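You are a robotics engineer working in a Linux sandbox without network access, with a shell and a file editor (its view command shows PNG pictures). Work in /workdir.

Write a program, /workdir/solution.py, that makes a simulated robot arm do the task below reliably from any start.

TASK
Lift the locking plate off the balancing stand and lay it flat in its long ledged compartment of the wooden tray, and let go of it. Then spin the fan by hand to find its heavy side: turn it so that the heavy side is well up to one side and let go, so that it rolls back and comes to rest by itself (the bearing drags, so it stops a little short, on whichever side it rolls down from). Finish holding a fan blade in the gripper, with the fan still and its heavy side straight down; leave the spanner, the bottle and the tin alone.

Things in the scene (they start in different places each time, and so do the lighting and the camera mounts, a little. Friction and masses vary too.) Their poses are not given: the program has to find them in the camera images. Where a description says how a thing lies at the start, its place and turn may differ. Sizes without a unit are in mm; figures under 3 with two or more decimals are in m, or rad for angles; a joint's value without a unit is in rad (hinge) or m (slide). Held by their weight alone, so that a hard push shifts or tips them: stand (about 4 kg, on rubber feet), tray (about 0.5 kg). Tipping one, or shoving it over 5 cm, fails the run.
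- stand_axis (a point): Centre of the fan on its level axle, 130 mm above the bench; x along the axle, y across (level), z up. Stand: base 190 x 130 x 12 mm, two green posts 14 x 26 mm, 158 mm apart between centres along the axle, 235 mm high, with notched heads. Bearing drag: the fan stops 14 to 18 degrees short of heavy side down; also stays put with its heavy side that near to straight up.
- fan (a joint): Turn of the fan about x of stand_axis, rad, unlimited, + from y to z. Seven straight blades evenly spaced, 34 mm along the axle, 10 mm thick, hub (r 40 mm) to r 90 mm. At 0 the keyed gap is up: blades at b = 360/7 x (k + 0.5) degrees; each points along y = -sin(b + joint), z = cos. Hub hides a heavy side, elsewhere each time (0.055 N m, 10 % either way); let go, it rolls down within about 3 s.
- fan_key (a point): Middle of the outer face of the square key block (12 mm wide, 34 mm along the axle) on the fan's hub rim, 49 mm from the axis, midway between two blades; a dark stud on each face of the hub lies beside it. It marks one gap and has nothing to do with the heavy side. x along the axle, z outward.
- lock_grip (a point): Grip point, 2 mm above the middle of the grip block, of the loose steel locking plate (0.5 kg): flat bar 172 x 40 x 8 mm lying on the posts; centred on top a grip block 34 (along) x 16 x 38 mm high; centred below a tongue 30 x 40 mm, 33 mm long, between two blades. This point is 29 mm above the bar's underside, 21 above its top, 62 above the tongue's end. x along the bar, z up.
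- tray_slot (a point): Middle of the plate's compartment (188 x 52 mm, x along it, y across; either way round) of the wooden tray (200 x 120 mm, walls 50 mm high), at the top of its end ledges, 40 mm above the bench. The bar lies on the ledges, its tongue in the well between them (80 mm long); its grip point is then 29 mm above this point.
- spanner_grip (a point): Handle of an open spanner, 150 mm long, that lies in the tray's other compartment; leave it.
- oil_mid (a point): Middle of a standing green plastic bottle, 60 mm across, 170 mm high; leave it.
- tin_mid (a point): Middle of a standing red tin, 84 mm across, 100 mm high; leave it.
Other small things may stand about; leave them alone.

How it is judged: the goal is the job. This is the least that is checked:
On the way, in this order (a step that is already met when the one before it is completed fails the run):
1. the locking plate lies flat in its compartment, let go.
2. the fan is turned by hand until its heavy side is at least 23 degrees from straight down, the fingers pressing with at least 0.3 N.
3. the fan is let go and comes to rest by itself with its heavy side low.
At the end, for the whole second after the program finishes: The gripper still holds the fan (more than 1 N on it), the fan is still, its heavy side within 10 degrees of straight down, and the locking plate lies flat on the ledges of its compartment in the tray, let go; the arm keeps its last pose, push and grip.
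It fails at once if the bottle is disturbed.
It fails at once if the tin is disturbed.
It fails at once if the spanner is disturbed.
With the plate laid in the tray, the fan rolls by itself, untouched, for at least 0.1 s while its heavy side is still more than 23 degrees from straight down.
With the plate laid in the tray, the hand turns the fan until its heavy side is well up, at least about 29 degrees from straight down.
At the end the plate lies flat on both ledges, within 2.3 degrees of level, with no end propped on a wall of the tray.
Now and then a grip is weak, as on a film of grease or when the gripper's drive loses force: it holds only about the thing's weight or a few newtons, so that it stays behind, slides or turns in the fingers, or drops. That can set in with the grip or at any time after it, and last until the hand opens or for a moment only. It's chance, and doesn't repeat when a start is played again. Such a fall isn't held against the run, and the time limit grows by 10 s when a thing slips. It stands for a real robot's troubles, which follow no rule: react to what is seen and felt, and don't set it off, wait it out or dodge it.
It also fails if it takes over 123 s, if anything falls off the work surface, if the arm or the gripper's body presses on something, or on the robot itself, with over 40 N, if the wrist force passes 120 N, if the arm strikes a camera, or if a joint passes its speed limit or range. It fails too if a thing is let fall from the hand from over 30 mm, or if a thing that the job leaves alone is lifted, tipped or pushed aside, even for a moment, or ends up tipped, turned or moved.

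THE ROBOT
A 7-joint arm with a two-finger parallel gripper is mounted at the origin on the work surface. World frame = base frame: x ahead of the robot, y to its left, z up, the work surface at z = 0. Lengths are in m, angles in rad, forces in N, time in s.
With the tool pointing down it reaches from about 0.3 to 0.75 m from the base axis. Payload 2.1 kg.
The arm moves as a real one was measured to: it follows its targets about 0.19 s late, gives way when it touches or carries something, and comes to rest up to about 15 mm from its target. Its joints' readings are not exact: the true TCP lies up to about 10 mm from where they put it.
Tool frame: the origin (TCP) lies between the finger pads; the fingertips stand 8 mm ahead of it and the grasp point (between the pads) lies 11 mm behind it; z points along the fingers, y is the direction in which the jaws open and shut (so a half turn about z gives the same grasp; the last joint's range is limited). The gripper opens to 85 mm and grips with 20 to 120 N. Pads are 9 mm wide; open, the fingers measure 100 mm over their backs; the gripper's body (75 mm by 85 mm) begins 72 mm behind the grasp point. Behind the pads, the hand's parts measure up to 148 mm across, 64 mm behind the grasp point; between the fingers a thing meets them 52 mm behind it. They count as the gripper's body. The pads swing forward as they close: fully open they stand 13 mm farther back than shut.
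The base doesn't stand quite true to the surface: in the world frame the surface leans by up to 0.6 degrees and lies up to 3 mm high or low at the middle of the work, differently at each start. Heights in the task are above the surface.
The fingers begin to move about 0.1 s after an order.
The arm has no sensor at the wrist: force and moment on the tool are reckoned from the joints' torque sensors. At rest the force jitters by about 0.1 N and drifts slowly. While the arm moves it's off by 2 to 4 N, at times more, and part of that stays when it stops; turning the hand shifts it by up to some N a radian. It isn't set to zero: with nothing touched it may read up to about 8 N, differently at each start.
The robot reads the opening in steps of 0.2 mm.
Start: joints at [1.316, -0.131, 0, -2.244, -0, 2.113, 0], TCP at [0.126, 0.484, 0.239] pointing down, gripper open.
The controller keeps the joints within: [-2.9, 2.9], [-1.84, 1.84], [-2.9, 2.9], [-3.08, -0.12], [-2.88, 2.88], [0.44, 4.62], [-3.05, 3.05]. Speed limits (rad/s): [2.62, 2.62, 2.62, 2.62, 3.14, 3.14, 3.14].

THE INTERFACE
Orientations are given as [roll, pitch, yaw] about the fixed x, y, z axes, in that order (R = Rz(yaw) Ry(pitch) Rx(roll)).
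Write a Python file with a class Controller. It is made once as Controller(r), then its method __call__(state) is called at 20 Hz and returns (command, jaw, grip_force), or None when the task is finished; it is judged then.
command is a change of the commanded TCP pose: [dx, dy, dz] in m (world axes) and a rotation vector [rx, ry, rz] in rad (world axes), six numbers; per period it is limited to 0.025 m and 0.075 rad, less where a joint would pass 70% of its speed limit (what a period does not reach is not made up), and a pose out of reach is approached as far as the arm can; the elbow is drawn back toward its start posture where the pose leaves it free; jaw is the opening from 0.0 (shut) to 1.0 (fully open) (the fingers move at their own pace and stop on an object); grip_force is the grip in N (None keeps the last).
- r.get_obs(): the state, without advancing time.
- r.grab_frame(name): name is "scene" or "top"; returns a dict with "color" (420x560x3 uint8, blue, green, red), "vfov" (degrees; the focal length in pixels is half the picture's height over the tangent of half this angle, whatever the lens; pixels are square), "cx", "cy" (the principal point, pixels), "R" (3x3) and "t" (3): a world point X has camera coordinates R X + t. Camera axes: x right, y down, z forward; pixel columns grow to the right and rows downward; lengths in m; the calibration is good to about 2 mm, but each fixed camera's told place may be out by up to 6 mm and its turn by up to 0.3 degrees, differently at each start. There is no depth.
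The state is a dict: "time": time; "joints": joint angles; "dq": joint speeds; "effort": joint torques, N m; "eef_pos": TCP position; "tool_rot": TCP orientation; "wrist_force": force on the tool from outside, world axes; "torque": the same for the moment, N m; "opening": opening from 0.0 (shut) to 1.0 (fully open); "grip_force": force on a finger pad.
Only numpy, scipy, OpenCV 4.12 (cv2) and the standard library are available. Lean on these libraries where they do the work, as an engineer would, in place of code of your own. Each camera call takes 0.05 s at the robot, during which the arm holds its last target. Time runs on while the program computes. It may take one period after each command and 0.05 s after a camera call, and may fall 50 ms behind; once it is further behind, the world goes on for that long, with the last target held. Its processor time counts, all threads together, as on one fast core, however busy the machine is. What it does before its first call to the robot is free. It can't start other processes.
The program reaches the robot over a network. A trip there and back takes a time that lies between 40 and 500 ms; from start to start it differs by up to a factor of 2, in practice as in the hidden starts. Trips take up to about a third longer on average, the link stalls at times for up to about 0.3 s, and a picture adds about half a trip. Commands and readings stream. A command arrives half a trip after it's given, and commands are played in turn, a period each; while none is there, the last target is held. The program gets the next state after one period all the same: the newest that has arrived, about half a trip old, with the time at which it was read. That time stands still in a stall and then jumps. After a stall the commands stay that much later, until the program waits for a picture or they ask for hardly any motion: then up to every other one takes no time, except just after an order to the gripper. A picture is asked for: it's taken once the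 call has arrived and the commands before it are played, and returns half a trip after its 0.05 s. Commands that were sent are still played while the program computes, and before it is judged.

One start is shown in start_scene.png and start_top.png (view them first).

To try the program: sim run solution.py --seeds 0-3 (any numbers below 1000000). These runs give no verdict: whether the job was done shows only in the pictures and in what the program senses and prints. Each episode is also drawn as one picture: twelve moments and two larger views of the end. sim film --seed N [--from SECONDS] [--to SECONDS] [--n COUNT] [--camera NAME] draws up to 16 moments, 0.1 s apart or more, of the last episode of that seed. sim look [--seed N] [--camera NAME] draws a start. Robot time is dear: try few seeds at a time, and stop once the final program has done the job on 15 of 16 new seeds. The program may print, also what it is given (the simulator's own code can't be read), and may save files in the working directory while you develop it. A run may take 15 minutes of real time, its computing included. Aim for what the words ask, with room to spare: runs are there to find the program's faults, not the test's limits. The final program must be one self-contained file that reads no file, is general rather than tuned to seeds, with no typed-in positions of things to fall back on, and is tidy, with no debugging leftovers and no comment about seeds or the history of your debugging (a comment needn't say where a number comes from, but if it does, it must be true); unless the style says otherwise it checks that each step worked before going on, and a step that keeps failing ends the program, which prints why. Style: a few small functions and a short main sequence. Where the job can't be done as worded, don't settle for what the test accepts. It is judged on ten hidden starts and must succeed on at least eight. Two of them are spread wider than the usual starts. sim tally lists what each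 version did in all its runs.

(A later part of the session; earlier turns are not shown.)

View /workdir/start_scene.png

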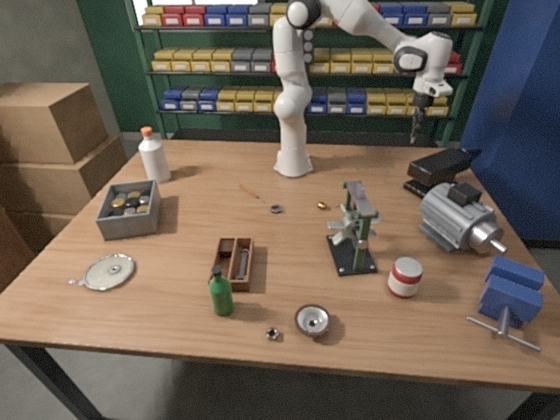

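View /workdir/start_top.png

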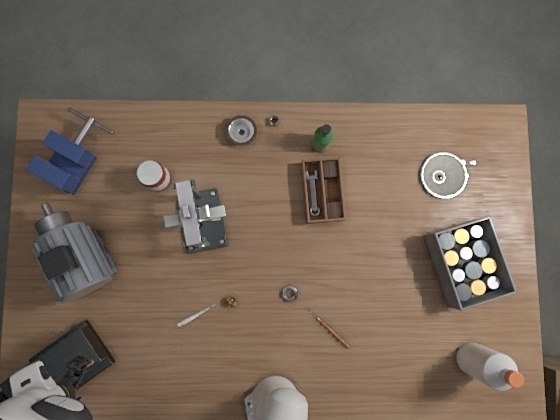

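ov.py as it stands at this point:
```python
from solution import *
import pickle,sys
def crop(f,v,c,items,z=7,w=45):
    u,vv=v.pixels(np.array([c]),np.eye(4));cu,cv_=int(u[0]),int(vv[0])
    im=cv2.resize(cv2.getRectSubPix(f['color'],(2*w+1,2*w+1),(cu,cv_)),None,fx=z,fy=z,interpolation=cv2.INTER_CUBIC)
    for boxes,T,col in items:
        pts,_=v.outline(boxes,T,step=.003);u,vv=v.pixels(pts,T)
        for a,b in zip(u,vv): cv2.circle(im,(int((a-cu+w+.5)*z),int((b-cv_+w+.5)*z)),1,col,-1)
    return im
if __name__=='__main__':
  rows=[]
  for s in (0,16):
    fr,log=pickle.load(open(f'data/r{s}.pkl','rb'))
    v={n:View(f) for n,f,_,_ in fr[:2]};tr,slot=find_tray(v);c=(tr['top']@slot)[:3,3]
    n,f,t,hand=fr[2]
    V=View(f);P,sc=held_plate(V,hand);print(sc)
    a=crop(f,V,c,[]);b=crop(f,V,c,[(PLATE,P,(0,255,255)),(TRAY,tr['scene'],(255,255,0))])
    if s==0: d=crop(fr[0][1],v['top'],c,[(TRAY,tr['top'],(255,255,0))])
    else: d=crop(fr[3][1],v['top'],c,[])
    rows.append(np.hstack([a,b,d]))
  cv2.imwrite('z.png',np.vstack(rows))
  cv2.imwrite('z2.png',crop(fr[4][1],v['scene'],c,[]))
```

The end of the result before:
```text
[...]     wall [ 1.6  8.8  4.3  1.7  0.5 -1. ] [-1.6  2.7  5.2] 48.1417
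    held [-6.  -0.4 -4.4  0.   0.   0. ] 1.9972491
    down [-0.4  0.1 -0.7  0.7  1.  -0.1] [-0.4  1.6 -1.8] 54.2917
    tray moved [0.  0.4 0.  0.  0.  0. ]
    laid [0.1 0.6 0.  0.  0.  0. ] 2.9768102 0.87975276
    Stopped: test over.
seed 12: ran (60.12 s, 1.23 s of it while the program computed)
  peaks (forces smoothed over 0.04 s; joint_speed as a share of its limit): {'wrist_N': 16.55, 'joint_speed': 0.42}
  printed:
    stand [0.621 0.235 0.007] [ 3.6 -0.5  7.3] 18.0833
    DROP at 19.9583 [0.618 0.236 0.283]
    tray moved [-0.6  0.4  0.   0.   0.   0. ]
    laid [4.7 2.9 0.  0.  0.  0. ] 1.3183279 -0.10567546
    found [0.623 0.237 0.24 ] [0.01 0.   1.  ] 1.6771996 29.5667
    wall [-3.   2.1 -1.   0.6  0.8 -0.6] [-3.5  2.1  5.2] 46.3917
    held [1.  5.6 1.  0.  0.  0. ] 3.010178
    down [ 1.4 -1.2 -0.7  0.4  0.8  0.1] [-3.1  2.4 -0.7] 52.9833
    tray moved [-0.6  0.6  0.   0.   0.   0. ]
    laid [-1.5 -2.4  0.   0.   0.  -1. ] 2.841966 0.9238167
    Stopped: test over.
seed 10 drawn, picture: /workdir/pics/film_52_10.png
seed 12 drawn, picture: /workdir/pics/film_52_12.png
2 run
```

```bash
cd /workdir; cat > t9.py <<'E'
from ov import *
rows=[]
for s in map(int,sys.argv[1:]):
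    fr,log=pickle.load(open(f'data/x{s}.pkl','rb'))
    v={n:View(f) for n,f,_,_ in fr[:2]};tr,slot=find_tray(v)
    rows.append(np.hstack([crop(f,View(f),tr['top'][:3,3]+[0,0,.03],[],w=55,z=5) for n,f,_,_ in fr[-2:]]))
cv2.imwrite('z.png',np.vstack(rows))
E
python3 t9.py 6 15
```

View /workdir/z.png

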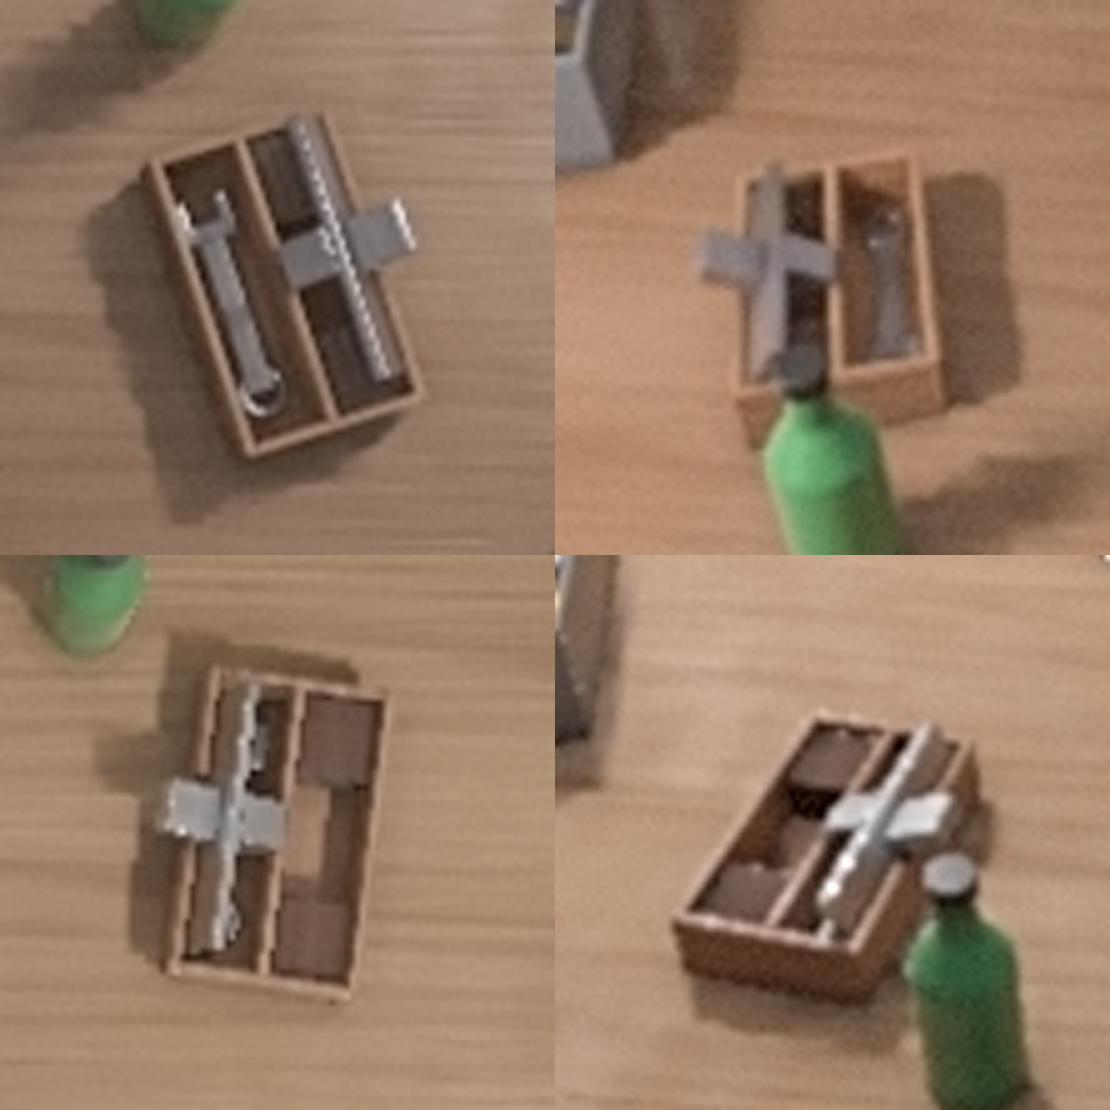

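```bash
cd /workdir; python3 - <<'E'
import pickle,glob,numpy as np
for n in sorted(glob.glob('data/r[0-9]*.pkl')):
    fr,log=pickle.load(open(n,'rb'));T=np.array([l[0]['time'] for l in log]);P=np.array([l[0]['eef_pos'] for l in log])
    at=lambda t:P[np.abs(T-(T[-1]-t)).argmin()]
    print(n,[round(float(np.linalg.norm(at(a)-at(a+.4))*1e3),2) for a in(1.6,1.2,.8,.4,0)],(log[-1][0]['wrist_force']-log[0][0]['wrist_force']).round(1),round(log[-1][0]['grip_force'],1))
E
cat solution.py
```

```text
data/r0.pkl [0.3, 0.11, 0.11, 0.11, 0.06] [ 2.4 -6.1  1. ] 22.8
data/r1.pkl [15.47, 2.35, 0.03, 0.04, 0.04] [-7.3 -1.6 -1.8] 20.0
data/r11.pkl [14.03, 3.21, 0.2, 0.04, 0.01] [-3.9 -0.1  0.7] 19.2
data/r16.pkl [0.09, 0.03, 0.05, 0.04, 0.03] [-6.2  1.6  6.6] 22.3
data/r18.pkl [13.39, 8.2, 0.11, 0.06, 0.07] [-2.8 -0.7  1.1] 24.2
data/r19.pkl [15.57, 3.9, 0.09, 0.03, 0.01] [-3.3 -2.3 -1.9] 19.9
data/r2.pkl [16.48, 2.67, 0.06, 0.02, 0.03] [ 1.  -2.1  2.6] 19.9
data/r3.pkl [18.37, 3.55, 0.04, 0.02, 0.05] [ 1.4 -1.7  1.6] 23.6
data/r4.pkl [12.94, 7.78, 0.09, 0.06, 0.07] [ 1.6 -2.8  2. ] 22.1
data/r5.pkl [17.89, 2.58, 0.04, 0.04, 0.02] [-1.  -5.5  2.6] 22.8
data/r7.pkl [16.11, 2.28, 0.02, 0.04, 0.08] [-3.3 -5.6 -1.3] 20.1
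data/r8.pkl [6.74, 14.64, 0.16, 0.03, 0.03] [-4.1  8.6  1.2] 22.4
"""Move the locking plate from the balancing stand to its tray, then find the fan's heavy side and hold it down.

Things are found by fitting the edges of box models to the pictures. Feeling for the plate's grip block ties both
cameras to the arm's own readings. Poses are 4x4 matrices; the robot's steps are generators that yield commands.
"""
import itertools

import cv2
import numpy as np
from scipy.spatial.transform import Rotation

cv2.setNumThreads(1)

PITCH = 2 * np.pi / 7            # from blade to blade
DRAG = np.radians(16)            # the fan stops this far short of heavy side down
AXLE_Z, POST_Z, LEDGE_Z, BAR = 0.130, 0.235, 0.040, 0.008
ON_WALL = 0.0415                 # the plate's height above its seat while its tongue stands on the dividing wall
SLOT_Y = 0.028                   # from the tray's middle to a compartment's
BLOCK, BLADE = 0.016, 0.010      # thickness of what the fingers grip
TIP, SWING = 0.008, 0.013        # the fingertips stand TIP ahead of the TCP when shut, SWING less when open
FULL_WIDTH, PERIOD = 0.085, 0.05
TRAVEL_Z = 0.325                 # at this TCP height a held plate clears the stand
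BLADE_R = 0.076                  # from the axle to the TCP when a blade is held
SAG = 0.013                      # the arm gives way this far under the plate
CAMERAS = ("top", "scene")


class Failed(Exception):
    """A step did not work, and trying again would not help."""


# ---------------------------------------------------------------- geometry and models

def pose(pos=(0, 0, 0), rotvec=(0, 0, 0)):
    """One pose, or a stack of them if rows are given."""
    pos, rotvec = np.broadcast_arrays(np.asarray(pos, float), np.asarray(rotvec, float))
    T = np.zeros(pos.shape[:-1] + (4, 4))
    T[..., :3, :3] = Rotation.from_rotvec(rotvec.copy()).as_matrix()
    T[..., :3, 3], T[..., 3, 3] = pos, 1
    return T


def on_bench(rows):
    """Poses from rows of x, y, yaw."""
    rows = np.asarray(rows, float)
    return pose(rows * (1, 1, 0), rows * (0, 0, 1))


def difference(A, B):
    """The shift and rotation vector, in world axes, that take pose B to pose A."""
    return np.r_[A[:3, 3] - B[:3, 3], Rotation.from_matrix(A[:3, :3] @ B[:3, :3].T).as_rotvec()]


def nudged(T, change):
    """T after a shift and rotation vector in world axes, or after each of several."""
    change = np.asarray(change, float)
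    out = pose(rotvec=change[..., 3:]) @ T
    out[..., :3, 3] = T[:3, 3] + change[..., :3]
    return out


def raised(T, height):
    return pose((0, 0, height)) @ T


def aloft(T):
    return raised(T, TRAVEL_Z - T[2, 3])


def wrap(angle):
    """The like angle of the seven-fold fan that is nearest to zero."""
    return (angle + PITCH / 2) % PITCH - PITCH / 2


def grid(*axes):
    return np.stack(np.meshgrid(*axes, indexing="ij"), -1).reshape(-1, len(axes))


def box(size_mm, centre_mm, roll=0.0):
    return np.array(size_mm) / 2000, pose(rotvec=(roll, 0, 0)) @ pose(np.array(centre_mm) / 1000)


def placed(boxes, T):
    return [(half, T @ B) for half, B in boxes]


DOWN = pose(rotvec=(np.pi, 0, 0))
GRASP = pose((0, 0, BAR + TIP + 0.006)) @ DOWN      # the TCP in the plate's frame, whose origin is under the bar
PLATE = [box((172, 40, 8), (0, 0, 4)), box((34, 16, 38), (0, 0, 27)), box((30, 40, 33), (0, 0, -16.5))]
PLATE_TOP = [box((172, 40, 0), (0, 0, 8)), PLATE[1]]      # the bar's sides mirror the wood and hardly show
STAND = [box((190, 130, 12), (0, 0, 6))] + [box((14, 26, 223), (x, 0, 123.5)) for x in (-79, 79)]
LOCKED_STAND = STAND + placed(PLATE, pose((0, 0, POST_Z)))
TRAY = [box((200, 6, 50), (0, y, 25)) for y in (-57, 0, 57)] + [box((6, 120, 50), (x, 0, 25)) for x in (-97, 97)]
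BLADES = [box((34, 10, 52), (0, 0, 64), k * PITCH) for k in range(7)]
HUB = [box((34, 38, 40), (0, 0, 20), (k + 0.5) * PITCH) for k in range(7)]
HAND = [box((14, 32, 40), (0, 0, -12)), box((36, 80, 40), (0, 0, -52)), box((75, 110, 120), (0, 0, -132))]


# ---------------------------------------------------------------- vision

def edge_points(boxes, step):
    """Points along all edges of the boxes, and the edges' directions."""
    points, directions = [], []
    for (half, B), axis, s1, s2 in itertools.product(boxes, range(3), (-1, 1), (-1, 1)):
        n = int(2 * half[axis] / step)
        p = np.tile(half * np.roll((0, s1, s2), axis), (n, 1))
        p[:, axis] = (np.arange(n) - (n - 1) / 2) * step
        points.append(p @ B[:3, :3].T + B[:3, 3])
        directions.append(np.tile(B[:3, axis], (n, 1)))
    return np.vstack(points), np.vstack(directions)


def in_sight(points, eye, boxes):
    """Which of the points no box hides from the eye."""
    seen = np.ones(len(points), bool)
    for half, B in boxes:
        start, ray = (points - B[:3, 3]) @ B[:3, :3], (eye - points) @ B[:3, :3] + 1e-12
        a, b = (half - 3e-4 - start) / ray, (3e-4 - half - start) / ray
        seen &= np.maximum(np.minimum(a, b).max(1), 0) > np.maximum(a, b).min(1)
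    return seen


class View:
    """One picture. `shift` is where this camera sees a thing less where the arm finds it."""

    def __init__(self, frame, shift=(0, 0, 0)):
        f = frame["color"].shape[0] / 2 / np.tan(np.radians(frame["vfov"]) / 2)
        K = np.array([[f, 0, frame["cx"]], [0, f, frame["cy"]], [0, 0, 1]])
        self.P = K @ np.c_[frame["R"], frame["t"]] @ pose(shift)
        self.eye = -frame["R"].T @ frame["t"] - shift
        self.lab = cv2.cvtColor(frame["color"].astype(np.float32) / 255, cv2.COLOR_BGR2Lab)
        smooth = cv2.GaussianBlur(self.lab * np.float32((1, 2, 2)), (0, 0), 0.7)
        gx, gy = cv2.Scharr(smooth, -1, 1, 0, scale=1 / 32), cv2.Scharr(smooth, -1, 0, 1, scale=1 / 32)
        xx, yy, xy = (np.einsum("ijk,ijk->ij", a, b) for a, b in ((gx, gx), (gy, gy), (gx, gy)))
        # Edge direction as a doubled angle, with its strength compressed so that glare counts for little more.
        doubled, energy = np.dstack([xx - yy, 2 * xy]), (xx + yy + 6)[..., None]
        self.fine, self.coarse = doubled / energy ** 0.75, cv2.GaussianBlur(doubled / energy ** 0.9, (0, 0), 1.2)

    def pixels(self, points, poses):
        M = (self.P @ poses).astype(np.float32)
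        h = M[..., :3] @ points.T.astype(np.float32) + M[..., 3:]
        return h[..., 0, :] / h[..., 2, :], h[..., 1, :] / h[..., 2, :]

    def colour(self, points, poses):
        """Mean lightness and mean saturation over the points, for each pose."""
        light, a, b = cv2.split(cv2.remap(self.lab, *self.pixels(points, poses), cv2.INTER_LINEAR))
        return light.mean(1), (np.hypot(a, b) / (light + 16)).mean(1)

    def outline(self, boxes, T, others=(), step=0.004):
        """The edges of the model at pose T that neither it nor the other boxes hide."""
        points, directions = edge_points(boxes, step)
        seen = in_sight(points @ T[:3, :3].T + T[:3, 3], self.eye, placed(boxes, T) + list(others))
        return points[seen], directions[seen]

    def match(self, outline, poses, coarse=False):
        """How well the picture's edges run along the outline, for each pose."""
        points, directions = outline
        if not len(points):
            return np.zeros(len(poses))
        u, v = self.pixels(points, poses)
        du, dv = np.subtract(self.pixels(points + 0.004 * directions, poses), (u, v))
        field = cv2.remap(self.coarse if coarse else self.fine, u, v, cv2.INTER_LINEAR)
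        length = np.hypot(du, dv) + 1e-6
        along = field[..., 0] * (dv * dv - du * du) - 2 * field[..., 1] * du * dv
        return (along / length).sum(1) / length.sum(1)


def climb(score, T, steps, scales=(0.5, 0.25, 0.1)):
    """Hill-climb from pose T along the rows of `steps` (shift and rotation vector); returns pose and score."""
    moves = grid(*[(0, -1, 1)] * len(steps)) @ steps
    for scale in scales:
        for _ in range(8):
            poses = nudged(T, scale * moves)
            scores = score(poses)
            T = poses[scores.argmax()]
            if scores.argmax() == 0:
                break
    return T, scores.max()


def fit(views, boxes, T, steps, others=(), coarse=False):
    """The pose near T at which the model best matches the views, and the match."""
    outlines = [(view, view.outline(boxes, T, others, 0.008 if coarse else 0.004)) for view in views]

    def score(poses):
        return np.mean([view.match(outline, poses, coarse) for view, outline in outlines], 0)

    return climb(score, T, steps, (1, 0.5)) if coarse else climb(score, T, steps)


FREE = np.diag([0.004, 0.004, 0.004, 0.05, 0.05, 0.05])
FLAT = FREE[[0, 1, 5]]
SPOTS = on_bench(grid(np.arange(0.25, 0.82, 0.008), np.arange(-0.5, 0.5, 0.008), [0]))


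def candidates(view, boxes, spots, attitude=np.eye(4), count=8):
    """The best few distinct poses of the model, over all spots and a half turn of yaw."""
    turns = on_bench(grid([0], [0], np.radians(np.arange(-90, 90, 6)))) @ attitude
    middle = on_bench((*view.eye[:2], 0))
    scores = np.array([view.match(view.outline(boxes, middle @ T, step=0.016), spots @ T, True) for T in turns])
    found = []
    while len(found) < count and scores.max() > 0:
        turn, spot = np.unravel_index(scores.argmax(), scores.shape)
        found.append(spots[spot] @ turns[turn])
        scores[:, np.linalg.norm(spots[:, :2, 3] - spots[spot, :2, 3], axis=1) < 0.02] = 0
    return found


def find_upright(views, boxes, spots, name):
    """Where each camera sees a thing that stands on the bench: {camera: pose}."""
    top, scene = views["top"], views["scene"]
    slack = grid(np.arange(-0.024, 0.025, 0.004), np.arange(-0.016, 0.017, 0.004), *[[0]] * 4)
    trials = []
    for T in candidates(top, boxes, spots) if len(spots) else ():
        T, score = fit([top], boxes, T, FLAT, coarse=True)
        near = nudged(T, slack)
        scores = scene.match(scene.outline(boxes, T, step=0.008), near, coarse=True)
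        trials.append((score + scores.max(), T, near[scores.argmax()]))
    score, *poses = max(trials, key=lambda t: t[0], default=(0,))
    if score < 0.8:
        raise Failed(f"the {name} is not to be seen")
    return {cam: fit([views[cam]], boxes, T, FLAT)[0] for cam, T in zip(CAMERAS, poses)}


def bench_colour(view):
    return np.median(view.colour(np.zeros((1, 3)), SPOTS), 1)


def grey_spots(view, height):
    """The spots above which something grey is seen at this height."""
    patch = grid((-0.01, 0, 0.01), (-0.01, 0, 0.01), [height])
    return SPOTS[view.colour(patch, SPOTS)[1] < 0.5 * bench_colour(view)[1]]


def fit_rim(view, tray, sides):
    """Refine the tray on the light rim round its darker compartments; its outer edges are confused by shadows."""
    def rings(margin):
        return edge_points([box((188 + margin, 52 + margin, 0), (0, 1000 * y, 50)) for y in sides], 0.004)[0]

    rim, inside = rings(5), rings(-5)
    return climb(lambda poses: view.colour(rim, poses)[0] - view.colour(inside, poses)[0], tray, FLAT)[0]


def find_tray(views):
    """The tray as each camera sees it, and the plate's seat in the tray's frame: across from the grey spanner."""
    top, sides = views["top"], (-SLOT_Y, SLOT_Y)
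    dark = top.colour(grid((-0.03, 0, 0.03), (-0.03, 0, 0.03), [0.03]), SPOTS)[0] < 0.95 * bench_colour(top)[0]
    rough = find_upright(views, TRAY, SPOTS[dark], "tray")
    tray = {cam: fit_rim(views[cam], T, sides) for cam, T in rough.items()}
    line = grid(np.arange(-0.035, 0.036, 0.005), [0], [0.012])
    strips = [tray["top"] @ pose(grid([0], y + np.arange(-0.012, 0.013, 0.003), [0])) for y in sides]
    return tray, pose((0, sides[np.argmax([top.colour(line, s)[1].min() for s in strips])], LEDGE_Z))


def agreed(seen):
    """One pose from the two cameras' own; the top camera has the better view of the bench."""
    return pose(0.35 * (seen["scene"] - seen["top"])[:3, 3]) @ seen["top"]


def corrected(T, seen, felt):
    """T with the offset between a seen and a felt pose, which is mostly the arm's own and so turns with its base."""
    turn = np.arctan2(T[1, 3], T[0, 3]) - np.arctan2(seen[1, 3], seen[0, 3])
    return pose(Rotation.from_euler("z", turn).apply((felt - seen)[:3, 3])) @ T


def greyness(top, plate):
    """About 1 if the bar at this pose is seen as bare steel all over, about 0 if as wood."""
    bar = grid(np.linspace(-0.075, 0.075, 11), (-0.014, 0.014), [BAR / 2])
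    return 1 - top.colour(bar, plate[None])[1][0] / bench_colour(top)[1]


def fit_plate(views, starts, others):
    """The best pose of a loose plate near any of the starts, and its match; views are top, then scene."""
    def refined(T, coarse):
        steps = np.vstack([FREE[[0, 1, 2, 5]], np.r_[0, 0, 0, 0.1 * T[:3, 1]]])
        T, score = fit(views, PLATE, T, steps[:4] if coarse else steps, others, coarse)
        return T, score * greyness(views[0], T)

    rough = sorted((refined(T, True) for T in starts), key=lambda found: -found[1])
    return max((refined(T, False) for T, _ in rough[:4]), key=lambda found: found[1], default=(None, 0))


def fallen_poses(top, stand):
    """Where a dropped plate may lie: level or tipped on an end, low down or on top of the tray."""
    spots = grey_spots(top, LEDGE_Z + BAR)
    spots = spots[np.linalg.norm((spots - stand)[:, :2, 3], axis=1) > 0.1]       # from above the fan looks like it
    level = candidates(top, PLATE, spots, pose((0, 0, LEDGE_Z)), count=16)
    lies = [pose((0, 0, z), (0, pitch, 0)) for z in (0, 0.035) for pitch in (-0.43, 0, 0.43)]
    return [T @ lie for T in sorted(level, key=lambda T: -greyness(top, T))[:4] for lie in lies]


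def held_plate(view, hand, height):
    """The pose of the plate in the hand, from one view and the height at which the plate is known to be."""
    expected = hand @ np.linalg.inv(GRASP)
    expected[2, 3] = height
    steps, others = np.vstack([FREE[:2], np.r_[0, 0, 0, 0.05 * hand[:3, 1]]]), placed(HAND, hand)
    moves = grid(np.arange(-5, 5.1, 0.5), np.arange(-4, 4.1, 0.5), np.arange(-6, 6.1))
    poses, turned = nudged(expected, moves @ steps), moves[:, 2] != 0
    # A turn in the fingers looks much like a shift, and is rare, so it must match clearly better.
    best = (view.match(view.outline(PLATE_TOP, expected, others), poses) * np.where(turned, 0.85, 1)).argmax()
< truncated lines 313-422 >
...eld from self.set_jaw(0, grip)
            if self.pad < grip / 2:
                yield from self.wait(0.3)
            if self.pad > grip / 2 or not self.spans(thickness):
                break
            yield from self.set_jaw(thickness + 0.008)
        return self.jaw == 0 and self.spans(thickness)

    def feel_block(self, thickness):
        """Close slowly until a pad touches a block this thick, then open again.

        Returns where the block's middle was in the world at the first touch, and where the pad left it.
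        """
        opening, axis, touches = self.jaw, self.pose[:3, 1], []
        while self.jaw > thickness - 0.02 and self.pad < 0.15:
            self.jaw -= 0.001
            free_force, free_at = self.force, self.pose[:3, 3]
            yield self.command(self.goal)
        self.jaw, end = opening, self.time + 0.6
        while self.time < end:
            if self.pad > 0.15:
                touches.append((self.width, self.pose[:3, 3], self.force))
            yield self.command(self.goal)
        if not touches:
            raise Failed("the fingers did not find the plate's grip block")
        # The block pushes the touching finger outward, which shows as force or, where the arm yields, as motion.
        side = np.sign(sum((force - free_force + 1000 * (at - free_at)) @ axis for _, at, force in touches[:4]))
        first, deepest = touches[0], min(touches, key=lambda touch: touch[0])
        return [at + side * axis * max(width - thickness, 0) / 2 for width, at, _ in (first, deepest)]


# ---------------------------------------------------------------- the plate

def slid_to(T, axis, point):
    """T shifted along one of its own axes until it is level with the point."""
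    return pose(T[:3, axis] * (T[:3, axis] @ (point - T[:3, 3]))) @ T


def feel_for_plate(arm, stand):
    """Touch the bar's top and the grip block's end, then close on the block; returns the stand's pose as felt."""
    plate, quarter = raised(stand, POST_Z), pose(rotvec=(0, 0, np.pi / 2))
    on_bar = BAR + TIP - SWING
    yield from arm.move(aloft(arm.goal))
    yield from arm.reach(raised(plate, on_bar + 0.07) @ quarter @ DOWN, 0.006, speed=0.28)
    yield from arm.move(raised(arm.goal, -0.086), speed=0.07)
    yield from arm.rest()
    rise = arm.pose[2, 3] - on_bar - plate[2, 3]
    if abs(rise) > 0.025 or arm.pad < 0.15:
        raise Failed("the fingertips did not come down on the plate's bar")
    plate, arm.jaw = raised(plate, rise), 0.078
    yield from arm.move(raised(plate, 0.012) @ quarter @ GRASP)
    yield from arm.rest()
    found, left = (slid_to(plate, 0, at) for at in (yield from arm.feel_block(0.034)))
    yield from arm.move(left @ GRASP, rate=1.0)
    arm.jaw = 0.05
    yield from arm.settle(0.005)
    for arm.jaw in np.linspace(0.05, 0.01, 20):         # slowly, so that the block centres the soft arm
        yield arm.command(arm.goal)
    yield from arm.set_jaw(0)
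    if not arm.spans(BLOCK):
        raise Failed("the fingers did not close on the plate's grip block")
    return raised(slid_to(found, 1, arm.pose[:3, 3]), -POST_Z)


class Place:
    """A thing's pose for the arm, and how far off each camera sees it, which holds for all that is near it."""

    def __init__(self, seen, true_pose):
        self.pose, self.shift = true_pose, {cam: (seen[cam] - true_pose)[:3, 3] for cam in seen}


def is_seated(top, tray, slot, slack):
    """Follow the tray in case it was pushed; returns whether the plate lies within its compartment's walls."""
    now = fit_rim(top, fit([top], TRAY, tray.pose, FLAT, coarse=True)[0], [-slot[1, 3]])
    print("tray moved", (difference(now, tray.pose) * [1e3, 1e3, 1e3, 57, 57, 57]).round(1))
    if np.linalg.norm((now - tray.pose)[:3, 3]) > 0.002:
        tray.pose = now
    seat = tray.pose @ slot
    plate, score = fit([top], PLATE, seat, FLAT)
    corners = grid((-0.086, 0.086), (-0.02, 0.02), [0], [1]) @ (np.linalg.inv(seat) @ plate).T
    print("laid", (difference(np.linalg.inv(seat) @ plate, np.eye(4)) * [1e3, 1e3, 1e3, 57, 57, 57]).round(1), score, greyness(top, plate))
    inside = (np.abs(corners[:, :2]) < np.add((0.094, 0.026), slack)).all()
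    return inside and score > 1.5 and greyness(top, plate) > 0.65


def find_plate(arm, stand, tray):
    """Look for the loose plate on the stand, on the tray and on the bench."""
    frames = {cam: arm.robot.grab_frame(cam) for cam in CAMERAS}
    at_stand, at_tray = ([View(frames[cam], place.shift[cam]) for cam in CAMERAS] for place in (stand, tray))
    others = placed(STAND, stand.pose) + placed(TRAY, tray.pose)
    plate, score = max(fit_plate(at_stand, [raised(stand.pose, POST_Z)], others),
                       fit_plate(at_tray, fallen_poses(at_tray[0], stand.pose), others), key=lambda found: found[1])
    print("found", plate[:3, 3].round(3), plate[2, :3].round(2), score, arm.time)
    if score < 0.9 or plate[2, 2] < 0.75:
        raise Failed("the plate slipped and is not to be seen lying with its grip block up")
    return plate


def pick(arm):
    """Grip the block between the fingers and lift the plate to travel height; returns whether it came along."""
    if not (yield from arm.close_on(BLOCK, 100.0)):
        return False
    yield from arm.move(slid_to(arm.goal, 1, arm.pose[:3, 3]))
    arm.sag = SAG
    yield from arm.move(aloft(arm.goal), speed=0.12)
    yield from arm.wait(0.3)
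    return arm.spans(BLOCK)


def lay_down(arm, tray, slot):
    """Lay the held plate on its ledges; returns whether it was felt to go all the way down.

    Standing the tongue on the tray's dividing wall first gives the plate's height, so that one camera gives its place.
    """
    seat, height = tray.pose @ slot, ON_WALL
    on_wall = seat @ pose((0, -0.65 * slot[1, 3], height)) @ GRASP
    for step in arm.move(aloft(on_wall)), arm.reach(raised(on_wall, 0.024), 0.01):
        yield from step
        if not arm.spans(BLOCK):
            return False
    yield from arm.lower(raised(on_wall, -0.017))
    print("wall", (difference(arm.pose, on_wall) * [1e3, 1e3, 1e3, 57, 57, 57]).round(1), (arm.force - arm.idle_force).round(1), arm.time)
    for _ in range(3):
        if not arm.spans(BLOCK):
            return False
        grasp = np.linalg.inv(held_plate(arm.look("scene", tray), arm.pose, seat[2, 3] + height)) @ arm.pose
        yield from arm.move(raised(arm.goal, ON_WALL - height + arm.pose[2, 3] - arm.goal[2, 3] + 0.016))
        yield from arm.move(raised(seat, ON_WALL + 0.016) @ grasp)
        yield from arm.settle(0.002, ignore=seat[:3, [0, 2]].T)
        for stop in 0.02, -0.013:
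            yield from arm.lower(raised(seat, stop) @ grasp)
            height = (arm.pose @ np.linalg.inv(grasp) - seat)[2, 3]
            print("mid", (difference(arm.pose, seat @ grasp) * [1e3, 1e3, 1e3, 57, 57, 57]).round(1))
            if height > 0.033 or not arm.spans(BLOCK):
                break
        print("down", (difference(arm.pose, seat @ grasp) * [1e3, 1e3, 1e3, 57, 57, 57]).round(1), (arm.force - arm.idle_force).round(1), arm.time)
        if height < 0.0045:
            return arm.spans(BLOCK)
    if height > 0.02 and arm.spans(BLOCK):
        raise Failed("the plate's tongue does not go into the compartment")
    return False


def let_go(arm):
    """Stop pressing, so that the fingertips do not drag the plate, then open and rise."""
    arm.sag = 0.0
    yield from arm.move(raised(arm.goal, arm.pose[2, 3] - arm.goal[2, 3]))
    yield from arm.wait(0.15)
    yield from arm.set_jaw(0.034)
    yield from arm.move(raised(arm.goal, 0.03), speed=0.1)
    yield from arm.move(aloft(arm.goal))


def stow_plate(arm, stand, tray, slot, home):
    """Lay the plate in the tray, finding and picking it up again if it slips or lands askew."""
    over_stand = aloft(stand.pose @ DOWN)
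    for retries in 2, 1, 0:
        felt_down = (yield from pick(arm)) and (yield from lay_down(arm, tray, slot))
        yield from let_go(arm)
        yield from arm.move(over_stand, speed=0.3)
        yield from arm.wait(0.2)
        if is_seated(arm.look("top", tray), tray, slot, slack=0.003 if felt_down else 0):
            return
        if not retries:
            raise Failed("the plate does not stay in the fingers or does not lie flat in the tray")
        yield from arm.move(aloft(home), speed=0.3)
        grasp = find_plate(arm, stand, tray) @ GRASP
        arm.jaw = 0.04
        yield from arm.move(over_stand, speed=0.3)
        yield from arm.move(aloft(grasp))
        yield from arm.reach(grasp @ pose((0, 0, -0.05)), 0.005)
        yield from arm.reach(grasp, 0.005, speed=0.06)


# ---------------------------------------------------------------- the fan

class Fan:
    """Angles are blades' angles from straight up, positive toward the side where the arm has the better reach.

    The hand tilts with a blade from `low` to `high`. For a far stand this range moves toward the robot and the hand
    leans back along the axle; for a very near one it lies on the side away from the robot.
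    """

    def __init__(self, arm, stand):
        self.arm, self.stand = arm, stand
        distance = np.hypot(*stand.pose[:2, 3])
        twist = stand.pose[:2, 1] @ stand.pose[:2, 3] / distance
        self.side = np.copysign(1, twist) * (1 if distance - 0.32 * abs(twist) > 0.22 else -1)
        stretch = np.interp(distance + 0.2 * abs(twist), (0.70, 0.84), (0, 1))
        self.low, self.high = np.radians(np.array([-20, 47]) + 14 * stretch)
        self.lean, self.rate = 0.18 * stretch, 0.65 - 0.35 * abs(twist)

    def hand(self, angle, back=0.0):
        """The hand on a blade at this angle, or `back` clear of it along its tilt."""
        tilt = max(angle, self.low)
        return (self.stand.pose @ pose((0, 0, AXLE_Z), (self.side * angle, 0, 0))
                @ pose((0, 0, BLADE_R), (self.side * (tilt - angle), 0, 0))
                @ pose((0, 0, back), (0, -self.lean, 0)) @ DOWN)

    def angle(self):
        angle, score = fan_angle(self.arm.look("scene", self.stand), self.stand.pose, self.arm.pose)
        print("  fan", round(self.arm.time, 1), np.degrees(self.side * angle).round(1), round(score, 2))
        if score < 0.5:
            raise Failed("the fan's blades are not to be seen")
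        return self.side * angle

    def at_rest(self):
        """Watch until the fan has stopped; returns its angle."""
        last = self.angle()
        for _ in range(8):
            yield from self.arm.wait(0.8)
            now = self.angle()
            if abs(wrap(now - last)) < np.radians(1.5):
                return now
            last = now
        raise Failed("the fan does not come to rest")

    def turn(self, start, end):
        yield from self.arm.follow(lambda u: self.hand(start + u * (end - start)), abs(end - start) / self.rate + 0.25)

    def take(self, angle):
        """Grip the blade at this angle, first drawing it up to `low` if it lies beyond; returns whether it is held."""
        self.arm.jaw = 0.05
        yield from self.arm.move(self.hand(angle, 0.05), speed=0.11, rate=self.rate)
        yield from self.arm.settle(0.006)
        yield from self.arm.move(self.hand(angle), speed=0.08)
        yield from self.turn(angle, max(angle, self.low))
        yield from self.arm.wait(0.2)
        return (yield from self.arm.close_on(BLADE, 20.0))

    def release(self):
        """Open a little and draw the hand straight off the blade."""
        self.arm.jaw = 0.024
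        yield from self.arm.wait(0.2)
        yield from self.arm.move(self.arm.goal @ pose((0, 0, -0.055)), speed=0.15)

    def spin(self, rest):
        """Turn the fan well up from its angle of rest and let it go; returns whether the blade was held all the way."""
        farthest = self.high - np.radians(50) - PITCH
        start = farthest + (rest - farthest) % PITCH
        turned = yield from self.take(start)
        if turned:
            yield from self.turn(max(start, self.low), self.high)
            yield from self.arm.wait(0.6)
            turned = self.arm.spans(BLADE) and np.linalg.norm((self.arm.pose - self.arm.goal)[:3, 3]) < 0.02
        yield from self.release()
        yield from self.arm.move(self.hand(0, 0.07), rate=self.rate)
        yield from self.arm.settle(0.02)
        return turned


def find_heavy_side(fan):
    """Spin until two rolls in a row end alike; returns that angle of rest, DRAG past heavy side down.

    One roll is not enough: a fan that began with its heavy side up rolls on over and stops on the other side.
    """
    rest, last = (yield from fan.at_rest()), None
    for _ in range(4):
        turned = yield from fan.spin(rest)
        rest = yield from fan.at_rest()
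        if turned and last is not None and abs(wrap(rest - last)) < np.radians(5):
            return rest
        last = rest if turned else None
    raise Failed("the fan does not roll back to the same place twice")


def hold_heavy_side_down(fan, rest):
    """Grip a blade and turn it back by the drag angle, checking the fan's angle by sight."""
    arm = fan.arm
    goal = fan.low + (rest - DRAG - fan.low) % PITCH
    for _ in range(3):
        aim = goal + wrap(rest - goal)
        held = yield from fan.take(aim)
        aim = max(aim, fan.low)
        error = aim - goal
        for _ in range(4 if held else 0):
            yield from fan.turn(aim, aim - error)
            yield from arm.rest()
            aim, error = aim - error, wrap(fan.angle() - goal)
            if abs(error) < np.radians(2.5):
                yield from arm.wait(1.2)
                if arm.spans(BLADE) and arm.pad > 10:
                    return
                break
        yield from fan.release()
        rest = yield from fan.at_rest()
    raise Failed("could not hold the fan with its heavy side down")


# ---------------------------------------------------------------- the job

def job(arm):
    home, views = arm.pose, {cam: View(arm.robot.grab_frame(cam)) for cam in CAMERAS}
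    seen_stand = find_upright(views, LOCKED_STAND, grey_spots(views["top"], POST_Z + BAR), "stand")
    seen_tray, slot = find_tray(views)
    stand = Place(seen_stand, (yield from feel_for_plate(arm, agreed(seen_stand))))
    print("stand", stand.pose[:3, 3].round(3), ((stand.pose - agreed(seen_stand))[:3, 3] * 1e3).round(1), arm.time)
    tray = Place(seen_tray, corrected(agreed(seen_tray), agreed(seen_stand), stand.pose))
    yield from stow_plate(arm, stand, tray, slot, home)
    fan = Fan(arm, stand)
    rest = yield from find_heavy_side(fan)
    yield from hold_heavy_side_down(fan, rest)
    print("Done: the plate is in the tray and the fan is held with its heavy side down.")


class Controller:
    def __init__(self, r):
        self.arm = Arm(r)
        self.steps = job(self.arm)

    def __call__(self, state):
        self.arm.sense(state)
        try:
            return next(self.steps, None)
        except Failed as why:
            print(f"Stopped: {why}.")
            return None
```

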